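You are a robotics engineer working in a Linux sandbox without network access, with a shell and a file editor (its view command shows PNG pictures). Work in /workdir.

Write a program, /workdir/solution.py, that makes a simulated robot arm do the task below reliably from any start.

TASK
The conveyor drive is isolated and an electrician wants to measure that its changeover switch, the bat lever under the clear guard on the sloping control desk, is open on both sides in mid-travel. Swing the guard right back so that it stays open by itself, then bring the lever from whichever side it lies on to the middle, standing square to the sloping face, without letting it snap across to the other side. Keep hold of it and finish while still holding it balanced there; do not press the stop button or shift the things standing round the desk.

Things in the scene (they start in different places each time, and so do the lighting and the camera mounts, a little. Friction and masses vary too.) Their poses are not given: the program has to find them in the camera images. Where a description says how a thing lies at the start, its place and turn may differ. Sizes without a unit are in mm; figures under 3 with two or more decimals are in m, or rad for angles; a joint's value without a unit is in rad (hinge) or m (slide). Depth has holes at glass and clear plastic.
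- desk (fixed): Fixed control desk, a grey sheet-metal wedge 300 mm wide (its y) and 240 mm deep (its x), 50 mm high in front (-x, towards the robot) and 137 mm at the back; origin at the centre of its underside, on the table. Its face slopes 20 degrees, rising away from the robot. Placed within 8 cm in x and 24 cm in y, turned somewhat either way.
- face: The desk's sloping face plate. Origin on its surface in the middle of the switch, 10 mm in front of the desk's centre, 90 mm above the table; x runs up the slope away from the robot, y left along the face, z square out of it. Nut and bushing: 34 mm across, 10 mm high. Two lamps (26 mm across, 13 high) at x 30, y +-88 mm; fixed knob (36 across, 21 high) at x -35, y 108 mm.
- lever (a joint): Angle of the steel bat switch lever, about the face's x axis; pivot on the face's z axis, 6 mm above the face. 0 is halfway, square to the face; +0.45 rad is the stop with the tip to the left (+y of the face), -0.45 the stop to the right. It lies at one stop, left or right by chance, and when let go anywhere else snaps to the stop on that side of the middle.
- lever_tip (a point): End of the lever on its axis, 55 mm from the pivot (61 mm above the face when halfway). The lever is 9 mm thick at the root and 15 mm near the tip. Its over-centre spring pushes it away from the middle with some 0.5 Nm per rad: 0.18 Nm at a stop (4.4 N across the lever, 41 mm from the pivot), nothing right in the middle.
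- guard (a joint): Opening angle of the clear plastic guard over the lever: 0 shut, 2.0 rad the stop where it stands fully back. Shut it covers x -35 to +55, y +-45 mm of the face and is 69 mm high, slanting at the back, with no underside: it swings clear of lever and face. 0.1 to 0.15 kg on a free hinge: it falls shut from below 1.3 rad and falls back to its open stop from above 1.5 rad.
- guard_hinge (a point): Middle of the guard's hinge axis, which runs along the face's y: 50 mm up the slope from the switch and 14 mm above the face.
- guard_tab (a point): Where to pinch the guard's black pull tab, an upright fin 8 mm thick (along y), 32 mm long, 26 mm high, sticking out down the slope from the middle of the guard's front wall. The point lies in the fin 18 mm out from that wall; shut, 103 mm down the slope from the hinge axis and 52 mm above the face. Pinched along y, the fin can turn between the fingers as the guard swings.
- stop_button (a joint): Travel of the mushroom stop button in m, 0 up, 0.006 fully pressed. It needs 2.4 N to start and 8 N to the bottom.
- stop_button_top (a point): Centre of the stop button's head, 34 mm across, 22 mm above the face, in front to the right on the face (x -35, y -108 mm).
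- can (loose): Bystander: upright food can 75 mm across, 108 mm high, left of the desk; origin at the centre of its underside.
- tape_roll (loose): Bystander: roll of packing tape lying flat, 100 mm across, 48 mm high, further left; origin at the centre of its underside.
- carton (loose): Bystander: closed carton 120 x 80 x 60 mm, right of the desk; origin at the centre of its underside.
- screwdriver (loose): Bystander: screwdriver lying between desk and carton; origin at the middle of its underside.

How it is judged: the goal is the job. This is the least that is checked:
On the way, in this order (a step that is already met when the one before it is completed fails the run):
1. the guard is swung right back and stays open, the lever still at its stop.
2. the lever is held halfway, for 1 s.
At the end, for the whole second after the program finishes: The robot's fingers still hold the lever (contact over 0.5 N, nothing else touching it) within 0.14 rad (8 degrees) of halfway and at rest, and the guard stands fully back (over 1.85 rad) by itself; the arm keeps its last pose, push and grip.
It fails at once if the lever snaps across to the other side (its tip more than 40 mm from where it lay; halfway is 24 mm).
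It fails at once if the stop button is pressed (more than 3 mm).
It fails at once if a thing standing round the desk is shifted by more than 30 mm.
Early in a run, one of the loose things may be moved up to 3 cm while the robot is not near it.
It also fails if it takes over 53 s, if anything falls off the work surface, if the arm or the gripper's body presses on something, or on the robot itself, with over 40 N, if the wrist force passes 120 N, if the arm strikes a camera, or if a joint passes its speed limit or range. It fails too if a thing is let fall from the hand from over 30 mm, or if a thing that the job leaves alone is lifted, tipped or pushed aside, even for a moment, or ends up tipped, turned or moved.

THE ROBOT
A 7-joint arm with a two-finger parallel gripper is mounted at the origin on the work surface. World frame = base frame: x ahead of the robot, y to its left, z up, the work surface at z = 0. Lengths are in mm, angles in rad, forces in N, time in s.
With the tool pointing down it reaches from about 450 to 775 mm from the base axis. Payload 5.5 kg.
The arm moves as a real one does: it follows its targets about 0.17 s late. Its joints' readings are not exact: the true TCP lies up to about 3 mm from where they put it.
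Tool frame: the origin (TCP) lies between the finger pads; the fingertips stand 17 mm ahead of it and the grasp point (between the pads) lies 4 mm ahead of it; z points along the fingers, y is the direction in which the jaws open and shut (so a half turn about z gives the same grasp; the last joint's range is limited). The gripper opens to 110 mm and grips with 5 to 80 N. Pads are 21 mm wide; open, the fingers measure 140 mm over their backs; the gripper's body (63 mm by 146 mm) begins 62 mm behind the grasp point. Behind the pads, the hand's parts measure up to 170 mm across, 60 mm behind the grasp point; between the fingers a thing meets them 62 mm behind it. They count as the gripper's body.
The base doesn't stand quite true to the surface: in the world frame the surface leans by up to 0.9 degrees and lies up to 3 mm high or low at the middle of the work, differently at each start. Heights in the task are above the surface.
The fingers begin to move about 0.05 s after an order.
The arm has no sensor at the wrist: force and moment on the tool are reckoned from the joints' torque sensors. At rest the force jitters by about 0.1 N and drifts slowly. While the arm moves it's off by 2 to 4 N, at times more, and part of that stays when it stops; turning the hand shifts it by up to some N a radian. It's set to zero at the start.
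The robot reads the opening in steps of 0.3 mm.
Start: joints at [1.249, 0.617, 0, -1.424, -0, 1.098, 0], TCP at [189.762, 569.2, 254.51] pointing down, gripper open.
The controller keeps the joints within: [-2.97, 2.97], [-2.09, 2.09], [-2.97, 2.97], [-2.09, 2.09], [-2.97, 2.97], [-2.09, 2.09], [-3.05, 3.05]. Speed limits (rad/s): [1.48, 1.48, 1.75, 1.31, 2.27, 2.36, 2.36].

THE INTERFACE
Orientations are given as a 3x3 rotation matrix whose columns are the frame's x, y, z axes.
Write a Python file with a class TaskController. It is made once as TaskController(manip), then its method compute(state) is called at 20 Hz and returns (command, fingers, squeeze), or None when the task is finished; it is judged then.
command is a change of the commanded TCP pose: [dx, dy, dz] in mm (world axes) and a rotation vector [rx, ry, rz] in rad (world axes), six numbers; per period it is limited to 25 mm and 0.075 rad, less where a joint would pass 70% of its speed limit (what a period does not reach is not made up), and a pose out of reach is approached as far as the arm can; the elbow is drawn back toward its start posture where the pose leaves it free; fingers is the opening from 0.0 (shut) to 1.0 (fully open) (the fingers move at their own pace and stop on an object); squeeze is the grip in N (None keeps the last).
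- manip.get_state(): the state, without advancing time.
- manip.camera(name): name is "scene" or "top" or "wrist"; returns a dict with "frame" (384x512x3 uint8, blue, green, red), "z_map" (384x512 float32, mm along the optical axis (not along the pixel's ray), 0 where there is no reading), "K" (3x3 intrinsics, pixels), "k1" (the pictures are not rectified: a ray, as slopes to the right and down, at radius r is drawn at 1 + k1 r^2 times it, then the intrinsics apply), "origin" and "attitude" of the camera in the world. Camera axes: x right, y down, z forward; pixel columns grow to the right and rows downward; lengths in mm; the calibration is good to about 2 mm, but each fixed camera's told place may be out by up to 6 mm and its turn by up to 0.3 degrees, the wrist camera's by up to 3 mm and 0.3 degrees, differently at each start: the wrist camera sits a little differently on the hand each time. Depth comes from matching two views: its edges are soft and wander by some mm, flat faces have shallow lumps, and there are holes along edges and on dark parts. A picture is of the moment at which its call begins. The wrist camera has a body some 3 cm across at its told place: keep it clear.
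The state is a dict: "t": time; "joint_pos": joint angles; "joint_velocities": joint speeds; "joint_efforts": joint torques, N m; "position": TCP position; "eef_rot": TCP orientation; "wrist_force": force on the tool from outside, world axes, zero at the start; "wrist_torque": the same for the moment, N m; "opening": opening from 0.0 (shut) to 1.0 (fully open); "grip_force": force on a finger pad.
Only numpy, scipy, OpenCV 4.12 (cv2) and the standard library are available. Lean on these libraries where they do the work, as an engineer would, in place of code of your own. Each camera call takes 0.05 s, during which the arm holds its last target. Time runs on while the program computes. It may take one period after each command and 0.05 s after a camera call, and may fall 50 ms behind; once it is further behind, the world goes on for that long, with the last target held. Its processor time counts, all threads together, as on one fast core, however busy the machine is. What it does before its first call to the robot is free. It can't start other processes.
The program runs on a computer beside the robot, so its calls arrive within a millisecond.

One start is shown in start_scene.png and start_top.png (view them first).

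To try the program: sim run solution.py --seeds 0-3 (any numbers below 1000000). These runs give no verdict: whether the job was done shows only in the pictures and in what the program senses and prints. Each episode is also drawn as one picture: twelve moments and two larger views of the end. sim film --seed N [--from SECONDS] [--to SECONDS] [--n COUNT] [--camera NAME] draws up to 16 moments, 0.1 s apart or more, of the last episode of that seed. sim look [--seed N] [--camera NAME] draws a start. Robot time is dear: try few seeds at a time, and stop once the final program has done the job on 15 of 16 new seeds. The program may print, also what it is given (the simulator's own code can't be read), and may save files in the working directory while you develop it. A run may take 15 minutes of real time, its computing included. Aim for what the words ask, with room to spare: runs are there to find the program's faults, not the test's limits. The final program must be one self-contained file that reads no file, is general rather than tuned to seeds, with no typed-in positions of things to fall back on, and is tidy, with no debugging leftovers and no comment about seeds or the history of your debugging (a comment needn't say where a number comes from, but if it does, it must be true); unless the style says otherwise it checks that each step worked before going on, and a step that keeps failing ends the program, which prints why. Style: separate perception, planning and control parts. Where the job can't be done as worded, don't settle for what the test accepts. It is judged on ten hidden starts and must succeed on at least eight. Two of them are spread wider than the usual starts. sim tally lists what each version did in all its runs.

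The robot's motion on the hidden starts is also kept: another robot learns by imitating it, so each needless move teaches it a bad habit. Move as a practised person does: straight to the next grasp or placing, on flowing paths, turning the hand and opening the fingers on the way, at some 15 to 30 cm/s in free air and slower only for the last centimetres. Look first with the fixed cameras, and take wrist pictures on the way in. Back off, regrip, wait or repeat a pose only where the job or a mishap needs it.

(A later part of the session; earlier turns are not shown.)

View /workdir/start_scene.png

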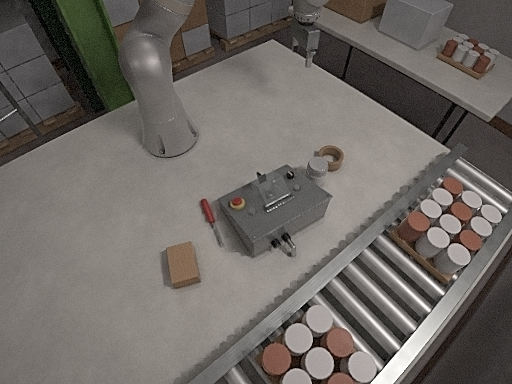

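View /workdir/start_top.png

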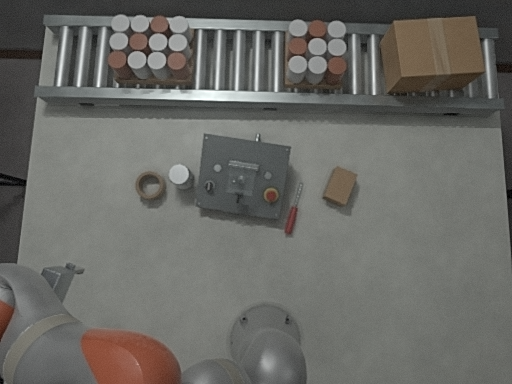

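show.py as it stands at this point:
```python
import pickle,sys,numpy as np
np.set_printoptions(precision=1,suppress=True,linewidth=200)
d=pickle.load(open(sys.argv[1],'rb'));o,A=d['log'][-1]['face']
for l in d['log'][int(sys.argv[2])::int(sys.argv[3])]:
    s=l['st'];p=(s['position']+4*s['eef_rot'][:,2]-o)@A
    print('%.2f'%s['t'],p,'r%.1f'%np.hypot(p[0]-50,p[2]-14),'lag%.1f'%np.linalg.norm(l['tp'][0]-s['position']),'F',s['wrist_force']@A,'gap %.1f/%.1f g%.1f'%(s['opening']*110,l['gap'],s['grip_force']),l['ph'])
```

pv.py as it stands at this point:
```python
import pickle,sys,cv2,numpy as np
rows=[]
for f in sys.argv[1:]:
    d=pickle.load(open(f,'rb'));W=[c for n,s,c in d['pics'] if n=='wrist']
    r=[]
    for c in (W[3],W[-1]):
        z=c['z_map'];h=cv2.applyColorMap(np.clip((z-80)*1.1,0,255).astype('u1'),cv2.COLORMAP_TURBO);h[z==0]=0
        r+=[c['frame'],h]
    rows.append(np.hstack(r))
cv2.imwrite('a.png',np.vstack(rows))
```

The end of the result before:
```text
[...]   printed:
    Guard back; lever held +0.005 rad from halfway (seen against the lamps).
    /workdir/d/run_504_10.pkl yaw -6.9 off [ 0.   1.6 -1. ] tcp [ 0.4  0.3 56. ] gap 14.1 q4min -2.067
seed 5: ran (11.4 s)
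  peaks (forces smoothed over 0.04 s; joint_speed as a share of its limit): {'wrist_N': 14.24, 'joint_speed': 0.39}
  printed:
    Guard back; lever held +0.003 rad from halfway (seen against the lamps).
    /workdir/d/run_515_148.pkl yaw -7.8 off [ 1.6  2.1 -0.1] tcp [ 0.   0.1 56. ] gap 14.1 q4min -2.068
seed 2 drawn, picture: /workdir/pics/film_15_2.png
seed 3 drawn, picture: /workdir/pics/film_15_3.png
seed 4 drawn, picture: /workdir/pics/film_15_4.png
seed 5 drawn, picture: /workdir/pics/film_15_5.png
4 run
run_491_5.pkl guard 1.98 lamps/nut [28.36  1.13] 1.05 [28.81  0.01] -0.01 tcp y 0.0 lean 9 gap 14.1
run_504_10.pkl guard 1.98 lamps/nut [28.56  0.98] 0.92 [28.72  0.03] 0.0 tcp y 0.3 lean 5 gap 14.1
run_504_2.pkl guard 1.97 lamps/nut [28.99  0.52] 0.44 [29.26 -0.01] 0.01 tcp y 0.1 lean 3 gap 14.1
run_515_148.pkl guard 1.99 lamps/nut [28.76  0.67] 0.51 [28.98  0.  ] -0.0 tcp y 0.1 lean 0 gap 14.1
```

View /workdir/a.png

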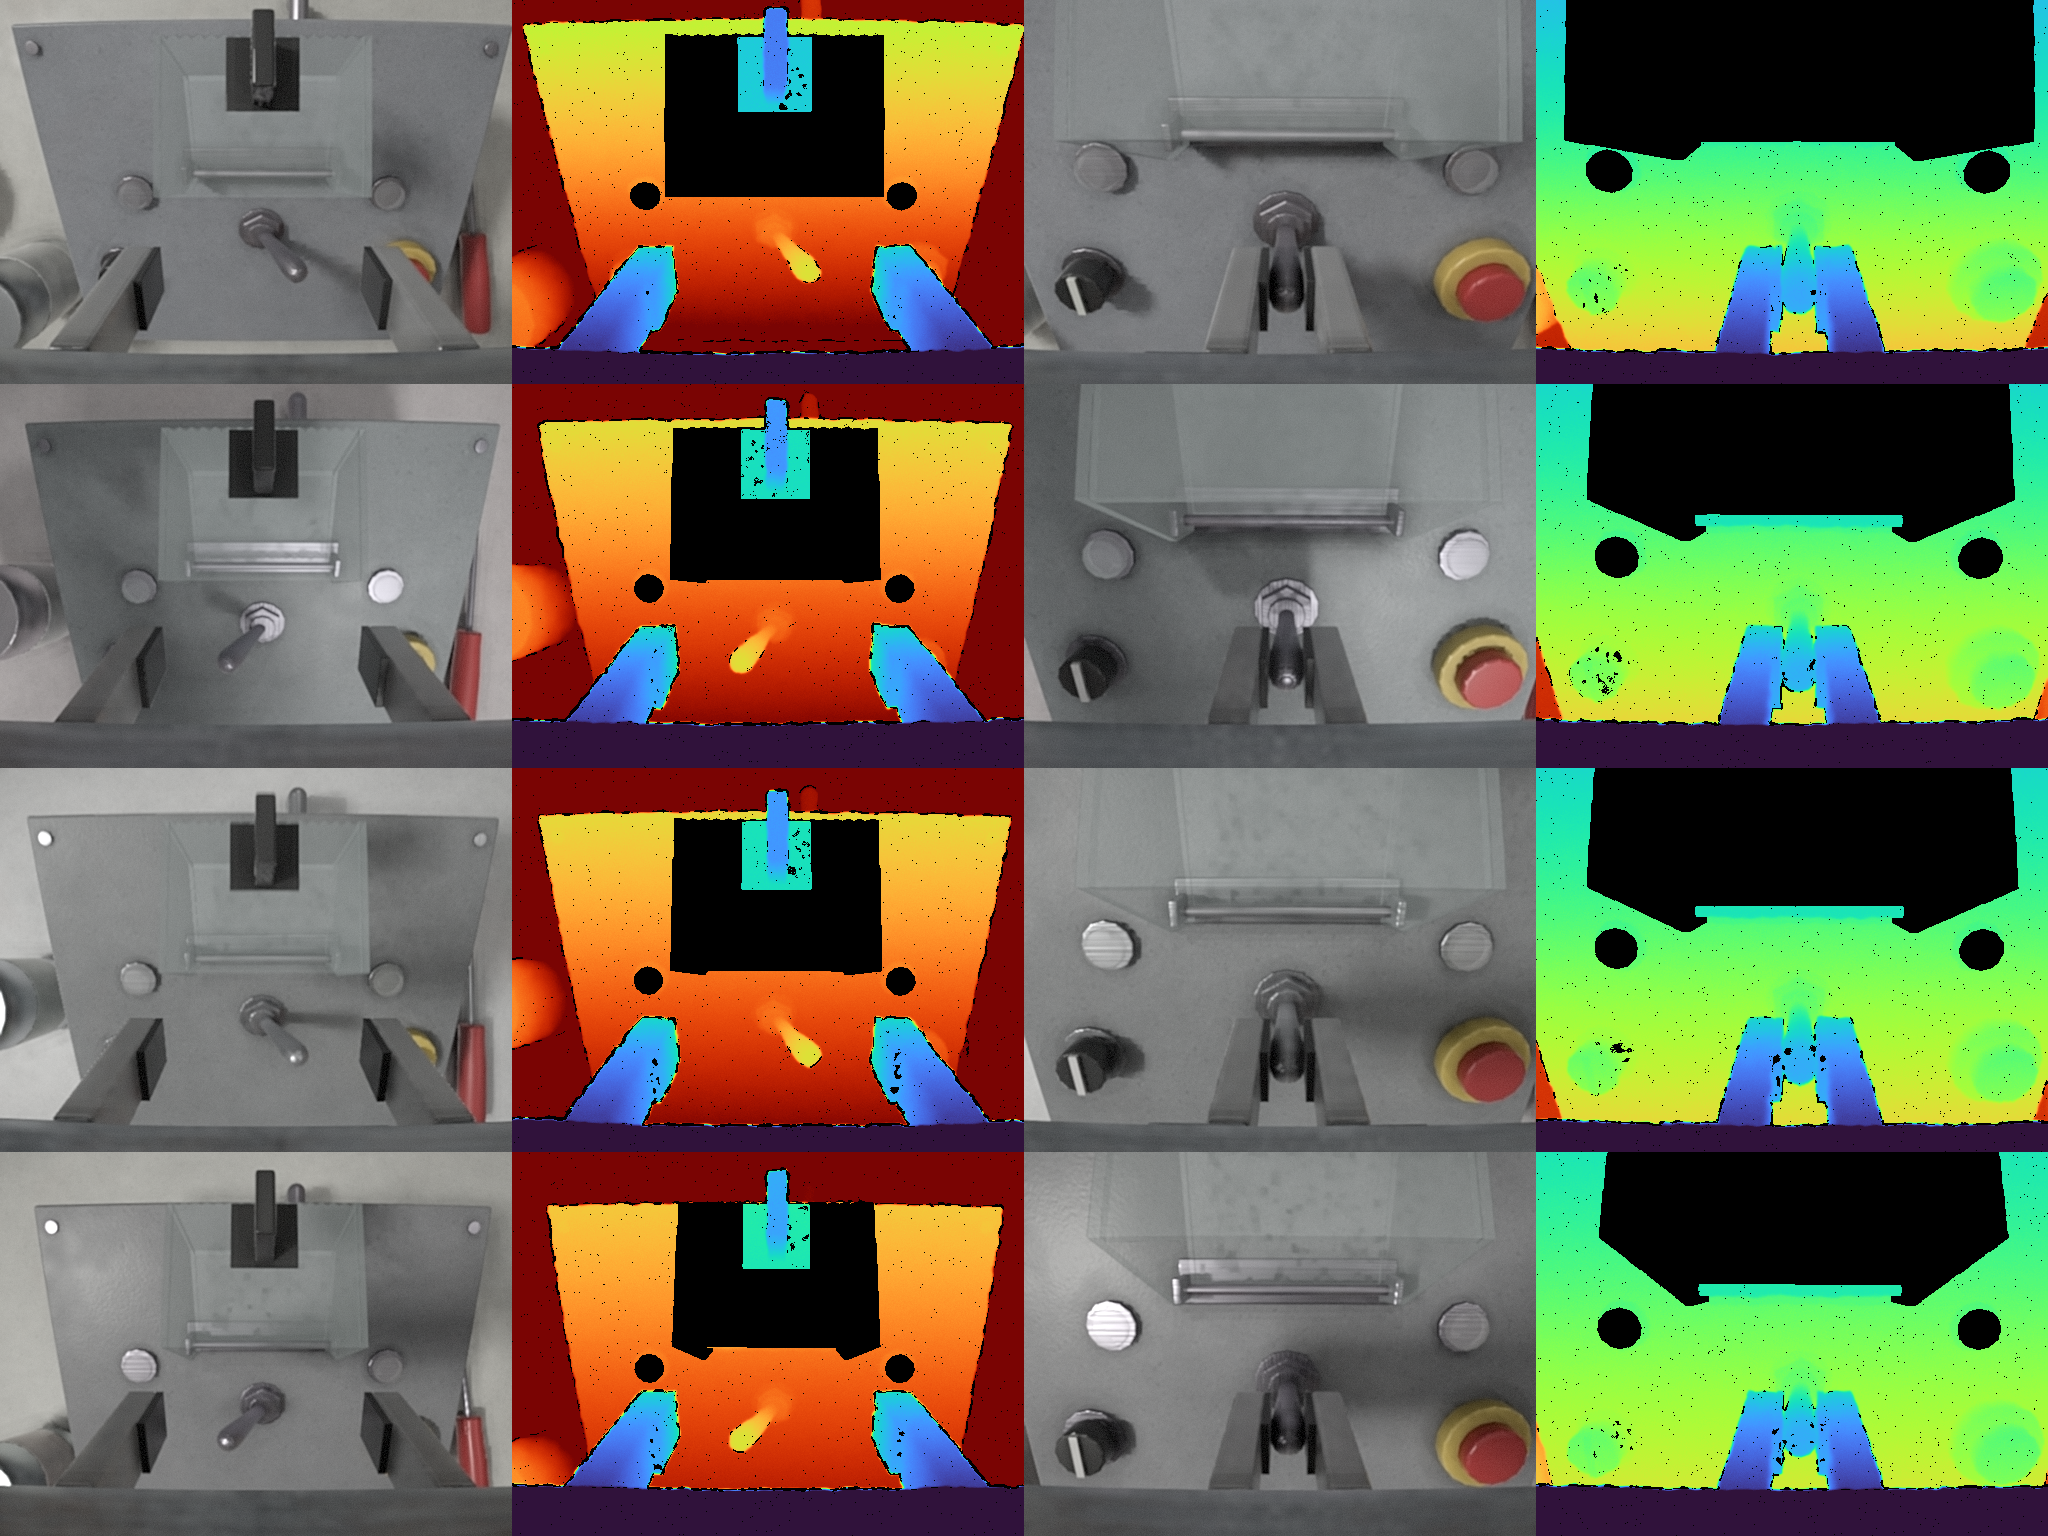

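```bash
cd /workdir; mv d/run* old/
(cat dbg.py; echo "LEAST_REACH=440.0") > t_lean.py
for n in early:-25 late:95; do (cat dbg.py; cat <<E
_T2=TaskController
class TaskController(_T2):
    done=0
    def compute(s,st):
        r=super().compute(st)
        if r is not None and s.done<5 and s.gap<40 and s.target.gap==0 and (s.done or s.face.to_local(st['position'])[0]>${n#*:}):
            s.done+=1
            if s.done==5: s.state=dict(st,opening=0.0); s.inj=1
            return r[0],0.25,r[2]
        return r
    @property
    def gap(s):
        if getattr(s,'inj',0): s.inj=0; return 0.0
        return s.state['opening']*110
E
) > t_${n%:*}.py; done
sim run t_lean.py --seeds 3; sim run t_early.py --seeds 4; sim run t_late.py --seeds 5;  ls d; python3 show.py d/run_49*.pkl 60 3; python3 pv.py d/run_49*
```

View /workdir/a.png

```text
seed 3: ran (11.95 s)
  peaks (forces smoothed over 0.04 s; joint_speed as a share of its limit): {'wrist_N': 11.19, 'joint_speed': 0.43}
  printed:
    Guard back; lever held +0.007 rad from halfway (seen against the lamps).
    /workdir/d/run_491_6.pkl yaw -11.4 off [-0.4  1.5  2.4] tcp [ 0.9  0.3 55.9] gap 14.1 q4min -2.01
seed 3 drawn, picture: /workdir/pics/film_16_3.png
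1 run
seed 4: ran (13.65 s)
  peaks (forces smoothed over 0.04 s; joint_speed as a share of its limit): {'wrist_N': 29.47, 'joint_speed': 0.34}
  printed:
    Attempt 1 failed: the guard's tab slipped out of the fingers
    Attempt 2 failed: the hand has run into something
    Attempt 3 failed: the hand has run into something
    Stopped at 12.2 s: the lever was not reached in 3 attempts
    /workdir/d/run_504_11.pkl yaw -6.9 off [ 0.   1.6 -1. ] tcp [4.57e+01 1.00e-01 1.39e+02] gap 30.1 q4min -2.089
seed 4 drawn, picture: /workdir/pics/film_17_4.png
1 run
seed 5: ran (11.95 s)
  peaks (forces smoothed over 0.04 s; joint_speed as a share of its limit): {'wrist_N': 14.22, 'joint_speed': 0.33}
  printed:
    Attempt 1 failed: the guard's tab slipped out of the fingers
    Guard back; lever held +0.004 rad from halfway (seen against the lamps).
    /workdir/d/run_515_148.pkl yaw -7.8 off [ 1.6  2.1 -0.1] tcp [ 0.   0.2 56. ] gap 14.1 q4min -2.068
seed 5 drawn, picture: /workdir/pics/film_18_5.png
1 run
ex_504_-58.pkl
ex_507_5.pkl
ex_544_65.pkl
run_491_6.pkl
run_504_11.pkl
run_515_148.pkl
start0_888.pkl
start0_889.pkl
start0_891.pkl
start0_892.pkl
start4_1664.pkl
start4_1667.pkl
3.15 [-42.9   0.9  88.4] r119.0 lag29.5 F [ 0.2 -2.9 -0.7] gap 30.1/30.0 g0.0 uncover_lever/open_guard/reach_tab
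3.35 [-51.5   1.3  67.8] r114.9 lag13.7 F [-0.8 -2.1 -1.7] gap 30.1/30.0 g0.0 uncover_lever/open_guard/reach_tab
3.50 [-55.9   1.1  58.5] r114.8 lag5.0 F [ 0.6 -2.8 -1.7] gap 30.1/30.0 g0.0 uncover_lever/open_guard/reach_tab/arrive/hold_until
3.65 [-57.6   1.   54.9] r115.1 lag1.0 F [-0.6 -2.6 -1.1] gap 30.1/21.4 g0.0 uncover_lever/open_guard/follow
3.80 [-57.9   1.   54.2] r115.1 lag0.2 F [-0.7 -2.3 -1. ] gap 19.4/8.6 g0.0 uncover_lever/open_guard/follow
3.95 [-58.    0.8  54. ] r115.2 lag0.8 F [-0.2 -8.2  0.4] gap 7.8/0.0 g8.0 uncover_lever/open_guard
4.10 [-57.9   0.8  54.5] r115.2 lag7.3 F [-1.3 -5.9 -3. ] gap 7.8/0.0 g8.0 uncover_lever/open_guard
4.25 [-56.1   0.8  58.9] r115.2 lag18.4 F [-1.7 -5.1 -4.1] gap 7.8/0.0 g8.0 uncover_lever/open_guard
4.40 [-50.5   0.9  70.1] r115.1 lag28.8 F [-4.9 -5.2 -2.4] gap 7.8/0.0 g8.0 uncover_lever/open_guard
4.55 [-38.9   1.   86.4] r114.7 lag32.3 F [-4.8 -2.7 -1.1] gap 7.8/0.0 g8.0 uncover_lever/open_guard
4.70 [-22.6   1.1 102.3] r114.3 lag32.8 F [-4.5 -1.4 -0.4] gap 7.8/0.0 g8.0 uncover_lever/open_guard
4.85 [ -3.    1.2 115. ] r114.1 lag32.8 F [-3.2 -0.4 -0.6] gap 7.8/0.0 g8.0 uncover_lever/open_guard
5.00 [ 18.7   1.2 123.7] r114.1 lag32.7 F [-3.2 -0.5 -1.9] gap 7.8/0.0 g8.0 uncover_lever/open_guard
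5.15 [ 41.7   1.2 127.8] r114.1 lag32.7 F [-2.6  0.4 -2.1] gap 7.8/0.0 g8.0 uncover_lever/open_guard
5.30 [ 65.1   1.2 127.1] r114.1 lag31.9 F [-2.   0.3 -1.7] gap 7.8/0.0 g8.0 uncover_lever/open_guard
5.45 [ 87.3   1.2 121.9] r114.2 lag26.9 F [-1.  -1.1 -3. ] gap 7.8/0.0 g8.0 uncover_lever/open_guard
5.60 [105.1   1.1 114.2] r114.4 lag19.8 F [-2.3 -1.3 -4.4] gap 7.8/0.0 g8.0 uncover_lever/open_guard
5.75 [117.3   1.1 106.7] r114.6 lag12.1 F [-2.3 -1.7 -3.6] gap 7.8/0.0 g8.0 uncover_lever/open_guard
5.90 [124.3   1.  101.4] r114.7 lag4.6 F [-3.4 -1.6 -4.4] gap 7.8/0.0 g8.0 uncover_lever/open_guard/hold_until
6.05 [126.9   1.   99.2] r114.8 lag1.2 F [-4.1 -0.9 -4. ] gap 7.8/20.0 g8.0 uncover_lever/open_guard/hold_until
6.20 [127.8   1.   98.9] r115.2 lag6.1 F [-0.3 -1.  -1.1] gap 19.4/20.9 g0.0 uncover_lever/reach_lever
6.35 [125.5   1.  102.2] r116.2 lag21.1 F [ 0.9 -1.2 -2.6] gap 22.0/32.4 g0.0 uncover_lever/reach_lever
6.50 [115.    1.  111.9] r117.5 lag34.9 F [ 1.9 -1.6 -1.3] gap 36.4/61.2 g0.0 uncover_lever/reach_lever
6.65 [ 92.9   1.1 121.5] r115.7 lag39.3 F [ 1.4 -1.6  0.6] gap 64.6/82.8 g0.0 uncover_lever/reach_lever
6.80 [ 65.3   1.2 123.8] r110.9 lag39.7 F [-0.4 -2.3 -0.5] gap 82.5/84.0 g0.0 uncover_lever/reach_lever
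7.00 [ 31.1   1.1 112.8] r100.6 lag34.2 F [-1.1 -2.7  0.9] gap 84.0/84.0 g0.0 uncover_lever/reach_lever
7.15 [14.2  1.1 96.1] r89.6 lag27.4 F [-0.5 -1.8 -1.5] gap 84.0/84.0 g0.0 uncover_lever/reach_lever
7.30 [ 4.8  1.1 78.4] r78.7 lag19.2 F [-1.5 -2.4 -1.4] gap 84.0/84.0 g0.0 uncover_lever/reach_lever
7.45 [ 1.3  1.  64.8] r70.4 lag11.5 F [-1.6 -2.4 -1. ] gap 84.0/84.0 g0.0 uncover_lever/reach_lever
7.60 [ 0.3  1.  56.3] r65.3 lag4.3 F [ 0.7 -2.8 -1.1] gap 84.0/84.0 g0.0 uncover_lever/reach_lever/arrive/hold_until
7.80 [ 0.   1.  52.5] r63.1 lag0.5 F [ 0.4 -2.  -0.9] gap 84.0/78.6 g0.0 centre_lever/follow
7.95 [-0.   1.  52.1] r62.9 lag0.1 F [ 0.5 -2.  -0.7] gap 77.1/70.5 g0.0 centre_lever/follow
8.10 [ 0.   0.9 52. ] r62.8 lag0.2 F [ 0.5 -2.  -0.7] gap 69.3/62.3 g0.0 centre_lever/follow
8.25 [ 0.   0.8 52. ] r62.8 lag0.2 F [ 0.4 -1.9 -0.9] gap 61.1/54.2 g0.0 centre_lever/follow
8.40 [-0.   0.3 52.1] r62.8 lag0.2 F [  0.9 -11.3   7.3] gap 53.0/46.1 g4.4 centre_lever/follow
8.55 [-0.   0.1 52.1] r62.8 lag0.2 F [ 0.3 -8.1  4.4] gap 44.8/37.9 g3.0 centre_lever/follow
8.70 [-0.   0.2 52. ] r62.8 lag0.2 F [ 0.3 -6.   2.5] gap 36.7/29.8 g2.0 centre_lever/follow
8.85 [-0.   0.2 52. ] r62.8 lag0.2 F [ 0.3 -4.3  0.9] gap 28.5/21.7 g1.2 centre_lever/follow
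9.00 [ 0.   0.3 52. ] r62.8 lag0.1 F [ 0.5 -2.7 -0.5] gap 20.4/13.5 g0.5 centre_lever/follow
9.15 [ 0.   0.3 52. ] r62.8 lag0.0 F [ 0.2 -2.4 -0.3] gap 14.1/5.4 g20.0 centre_lever/follow
9.30 [ 0.   0.3 52. ] r62.8 lag0.0 F [ 0.2 -2.2 -0.3] gap 14.1/0.0 g20.0 hold_lever/hold_until
9.50 [ 0.   0.3 52. ] r62.8 lag0.0 F [ 0.2 -2.3 -0.4] gap 14.1/0.0 g20.0 hold_lever/hold_until
9.65 [ 0.   0.3 52. ] r62.8 lag0.0 F [ 0.2 -2.4 -0.5] gap 14.1/0.0 g20.0 hold_lever/hold_until
9.80 [ 0.   0.3 52. ] r62.8 lag0.0 F [ 0.2 -2.4 -0.4] gap 14.1/0.0 g20.0 hold_lever/hold_until
9.95 [ 0.   0.3 52. ] r62.8 lag0.0 F [ 0.2 -2.4 -0.4] gap 14.1/0.0 g20.0 hold_lever/hold_until
10.10 [-0.   0.3 52. ] r62.8 lag0.0 F [ 0.3 -2.2 -0.4] gap 14.1/0.0 g20.0 hold_lever/hold_until
10.25 [ 0.   0.3 52. ] r62.8 lag0.0 F [ 0.1 -2.3 -0.4] gap 14.1/0.0 g20.0 hold_lever/hold_until
10.40 [-0.   0.3 52. ] r62.8 lag0.0 F [ 0.2 -2.3 -0.4] gap 14.1/0.0 g20.0 hold_lever/hold_until
```

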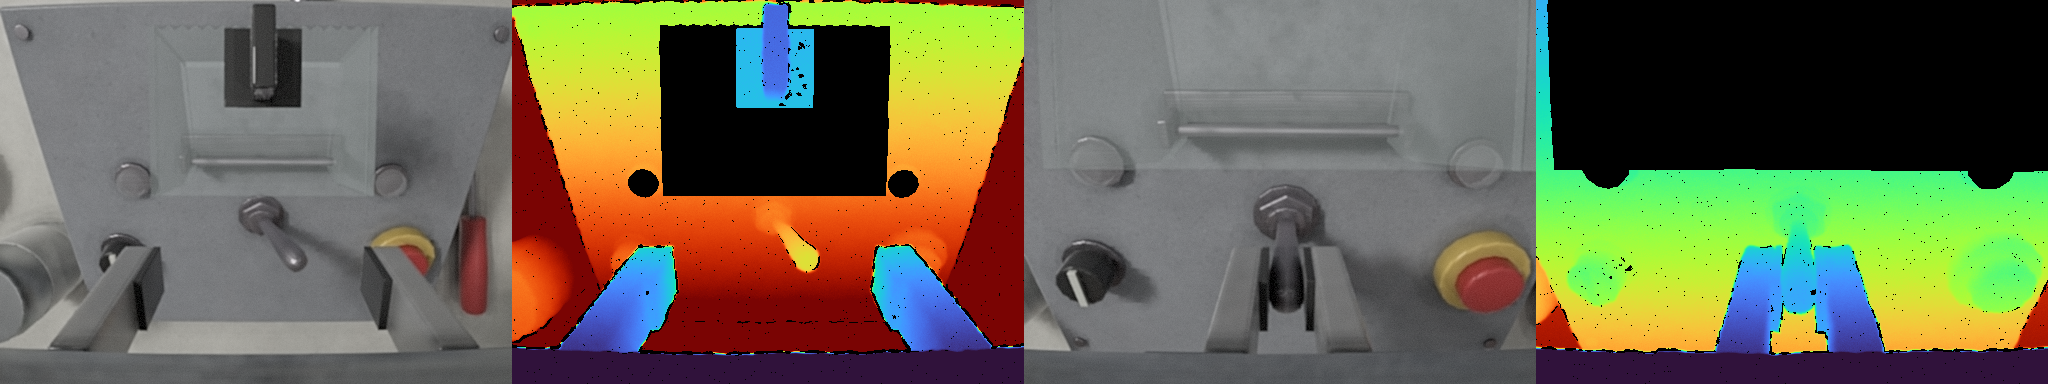

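```bash
cd /workdir; python3 show.py d/run_504_11.pkl 85 2 | head -60
```

```text
4.45 [-43.5  -0.1  80.7] r114.8 lag31.7 F [-4.4 -1.5 -1.1] gap 7.8/0.0 g8.0 uncover_lever/open_guard
4.55 [-33.9  -0.1  91.8] r114.5 lag32.6 F [-3.5 -0.8 -0.6] gap 7.8/0.0 g8.0 uncover_lever/open_guard
4.65 [-22.6  -0.1 102.2] r114.2 lag32.8 F [-2.  -0.5 -1. ] gap 7.8/0.0 g8.0 uncover_lever/open_guard
4.75 [ -9.7   0.1 111.2] r114.0 lag32.6 F [0.2 4.7 0.9] gap 16.9/0.0 g0.0 uncover_lever/open_guard
4.85 [  4.1   0.3 118.4] r114.0 lag32.6 F [-1.4  5.4  0.4] gap 26.3/0.0 g0.5 uncover_lever/open_guard
4.95 [ 18.8   0.2 123.7] r114.0 lag18.4 F [-0.8  4.4 -0.1] gap 27.3/30.0 g0.2 uncover_lever/back_off/follow
5.05 [ 29.7   0.2 127.2] r115.0 lag13.1 F [ 1.3  5.1 -1.1] gap 29.8/30.0 g0.2 uncover_lever/back_off/follow
5.15 [ 34.8  -0.  131. ] r118.0 lag11.6 F [ 0.6  5.2 -2. ] gap 30.1/30.0 g0.0 uncover_lever/back_off/follow
5.25 [ 39.   -0.2 135.4] r121.9 lag5.6 F [-0.5  4.1  0.2] gap 30.1/30.0 g0.0 uncover_lever/back_off/follow
5.35 [ 42.4  -0.1 136.9] r123.1 lag3.0 F [-0.9  4.1 -1. ] gap 30.1/30.0 g0.0 uncover_lever/back_off/follow
5.45 [ 44.  -0. 136.] r122.2 lag1.4 F [-0.5  5.3 -1. ] gap 30.1/30.0 g0.0 uncover_lever/back_off/arrive/hold_until
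5.60 [ 44.7   0.1 135.2] r121.3 lag2.6 F [-0.3  5.2 -1. ] gap 30.1/30.0 g0.0 uncover_lever/open_guard/reach_tab
5.70 [ 44.3   0.1 135.4] r121.6 lag10.7 F [ 0.6  5.1 -1.4] gap 30.1/30.0 g0.0 uncover_lever/open_guard/reach_tab
5.80 [ 41.3   0.2 137.4] r123.7 lag21.3 F [ 0.9  5.  -2.3] gap 30.1/30.0 g0.0 uncover_lever/open_guard/reach_tab
5.90 [ 34.3   0.4 142.1] r129.0 lag32.9 F [ 1.   4.9 -1.3] gap 30.1/30.0 g0.0 uncover_lever/open_guard/reach_tab
6.00 [ 22.6   0.6 149.3] r138.0 lag40.3 F [ 0.7  4.8 -2.1] gap 30.1/30.0 g0.0 uncover_lever/open_guard/reach_tab
6.10 [  7.4   1.  155.8] r148.0 lag40.5 F [0.6 4.2 1.7] gap 30.1/30.0 g0.0 uncover_lever/open_guard/reach_tab
6.20 [ -7.9   1.2 151.7] r149.4 lag42.6 F [0.7 4.9 1.7] gap 30.1/30.0 g0.0 uncover_lever/open_guard/reach_tab
6.30 [-19.9   1.3 138.4] r142.7 lag48.6 F [-0.1  3.6  1.7] gap 30.1/30.0 g0.0 uncover_lever/open_guard/reach_tab
6.45 [-31.    1.3 116.3] r130.5 lag37.3 F [1.2 5.8 1.2] gap 30.1/30.0 g0.0 uncover_lever/open_guard/reach_tab
6.55 [-36.7   1.4 100.2] r122.3 lag31.2 F [1.  4.4 0.2] gap 30.1/30.0 g0.0 uncover_lever/open_guard/reach_tab
6.70 [-43.    1.5  81.5] r114.9 lag19.5 F [-7.6  4.1 39.7] gap 30.1/30.1 g14.0 uncover_lever/back_off/follow
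6.80 [-46.3   1.5  72.6] r112.8 lag7.0 F [-3.2  4.7  6.4] gap 30.1/30.1 g3.1 uncover_lever/back_off/follow
6.90 [-47.3   1.4  69.5] r112.0 lag12.9 F [-0.7  4.4  2.1] gap 30.1/30.1 g1.7 uncover_lever/back_off/follow
7.00 [-46.    1.4  73.5] r112.9 lag24.4 F [-0.3  3.7 -2.8] gap 30.1/30.1 g0.4 uncover_lever/back_off/follow
7.10 [-41.8   1.4  83.2] r115.0 lag32.0 F [-0.8  4.5 -2.3] gap 30.1/30.1 g0.4 uncover_lever/back_off/follow
7.20 [-33.3   1.4  96.6] r117.3 lag33.6 F [-0.3  4.3 -2.2] gap 30.1/30.1 g0.4 uncover_lever/back_off/follow
7.30 [-21.2   1.3 110.1] r119.6 lag30.8 F [ 0.8  4.8 -0.5] gap 30.1/30.1 g0.0 uncover_lever/back_off/follow
7.40 [ -7.2   1.2 121. ] r121.4 lag26.1 F [-1.1  4.6 -0.5] gap 30.1/30.1 g0.0 uncover_lever/back_off/follow
7.50 [  6.7   1.2 128.8] r122.7 lag21.0 F [-1.5  4.7 -0.5] gap 30.1/30.1 g0.0 uncover_lever/back_off/follow
7.60 [ 19.6   1.2 133.9] r123.7 lag15.7 F [-0.6  4.7 -1.5] gap 30.1/30.1 g0.0 uncover_lever/back_off/follow
7.70 [ 30.7   1.1 136.6] r124.1 lag10.4 F [-0.5  4.5 -1.1] gap 30.1/30.1 g0.0 uncover_lever/back_off/follow
7.80 [ 39.6   1.1 137.7] r124.1 lag5.2 F [ 0.8  4.8 -2.1] gap 30.1/30.1 g0.0 uncover_lever/back_off/follow
7.90 [ 46.    1.1 137.4] r123.5 lag2.9 F [ 0.6  5.4 -1.3] gap 30.1/30.1 g0.0 uncover_lever/back_off/follow
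8.00 [ 49.6   1.1 136.3] r122.3 lag4.9 F [ 0.4  6.1 -1.4] gap 30.1/30.1 g0.0 uncover_lever/back_off/arrive/hold_until
8.10 [ 50.9   1.  135.5] r121.6 lag6.1 F [-0.1  5.6 -1.3] gap 30.1/30.1 g0.0 uncover_lever/back_off/arrive/hold_until
8.20 [ 51.3   1.  135.3] r121.3 lag6.5 F [ 0.1  6.  -1.7] gap 30.1/30.1 g0.0 uncover_lever/back_off/arrive/hold_until
8.30 [ 51.5   1.  135.2] r121.2 lag6.6 F [ 0.   6.1 -1.4] gap 30.1/30.1 g0.0 uncover_lever/back_off/arrive/hold_until
8.40 [ 51.5   1.  135.2] r121.2 lag6.7 F [ 0.   6.1 -1.4] gap 30.1/30.1 g0.0 uncover_lever/back_off/arrive/hold_until
8.50 [ 51.6   1.  135.2] r121.2 lag6.7 F [-0.1  6.1 -1.4] gap 30.1/30.1 g0.0 uncover_lever/back_off/arrive/hold_until
8.60 [ 51.5   1.  135.2] r121.2 lag6.7 F [ 0.8  6.1 -1.6] gap 30.1/30.1 g0.0 uncover_lever/back_off/arrive/hold_until
8.70 [ 48.8   0.5 135.1] r121.1 lag3.8 F [ 0.5  5.  -1.4] gap 30.1/30.1 g0.0 uncover_lever/back_off/arrive/hold_until
8.80 [ 46.3   0.1 135. ] r121.1 lag1.3 F [ 0.6  4.4 -1. ] gap 30.1/30.1 g0.0 uncover_lever/back_off/arrive/hold_until
8.95 [ 45.2  -0.1 135. ] r121.1 lag3.1 F [ 1.   3.6 -0.9] gap 30.1/30.1 g0.0 uncover_lever/open_guard/reach_tab
9.05 [ 44.5  -0.1 135.4] r121.5 lag10.8 F [ 1.3  3.5 -1.4] gap 30.1/30.1 g0.0 uncover_lever/open_guard/reach_tab
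9.15 [ 41.4  -0.1 137.4] r123.7 lag21.4 F [ 2.4  5.1 -1.2] gap 30.1/30.1 g0.0 uncover_lever/open_guard/reach_tab
9.25 [ 34.3   0.2 142.1] r129.0 lag32.9 F [ 1.6  4.4 -1.7] gap 30.1/30.1 g0.0 uncover_lever/open_guard/reach_tab
9.35 [ 22.6   0.4 149.3] r138.0 lag40.3 F [ 0.8  4.4 -0.9] gap 30.1/30.1 g0.0 uncover_lever/open_guard/reach_tab
9.45 [  7.4   0.8 155.8] r148.0 lag40.5 F [1.8 3.7 3.1] gap 30.1/30.0 g0.0 uncover_lever/open_guard/reach_tab
9.55 [ -8.    1.1 151.7] r149.4 lag42.6 F [0.6 4.8 2. ] gap 30.1/30.0 g0.0 uncover_lever/open_guard/reach_tab
9.65 [-19.9   1.2 138.4] r142.7 lag48.6 F [2.2 5.1 0.6] gap 30.1/30.0 g0.0 uncover_lever/open_guard/reach_tab
9.80 [-31.    1.2 116.3] r130.5 lag37.2 F [2.8 3.3 1.7] gap 30.1/30.0 g0.0 uncover_lever/open_guard/reach_tab
9.90 [-36.8   1.3 100.3] r122.4 lag31.2 F [0.5 4.6 0.2] gap 30.1/30.0 g0.0 uncover_lever/open_guard/reach_tab
10.05 [-43.    1.4  81.5] r114.9 lag19.5 F [-11.2   5.9  37.9] gap 30.1/30.1 g13.7 uncover_lever/back_off/follow
10.15 [-46.4   1.4  72.6] r112.8 lag7.0 F [-3.9  4.   7.4] gap 30.1/30.1 g3.1 uncover_lever/back_off/follow
10.25 [-47.4   1.4  69.5] r112.1 lag12.8 F [-1.9  5.   3.1] gap 30.1/30.1 g1.7 uncover_lever/back_off/follow
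10.35 [-46.    1.4  73.5] r113.0 lag24.4 F [-1.   4.7 -2.3] gap 30.1/30.1 g0.4 uncover_lever/back_off/follow
10.45 [-41.9   1.4  83.2] r115.0 lag32.0 F [-1.4  4.9 -2. ] gap 30.1/30.1 g0.4 uncover_lever/back_off/follow
10.55 [-33.4   1.4  96.6] r117.4 lag33.6 F [-1.  5. -2.] gap 30.1/30.1 g0.4 uncover_lever/back_off/follow
10.65 [-21.3   1.3 110. ] r119.6 lag30.8 F [ 0.1  4.  -0.9] gap 30.1/30.1 g0.0 uncover_lever/back_off/follow
```

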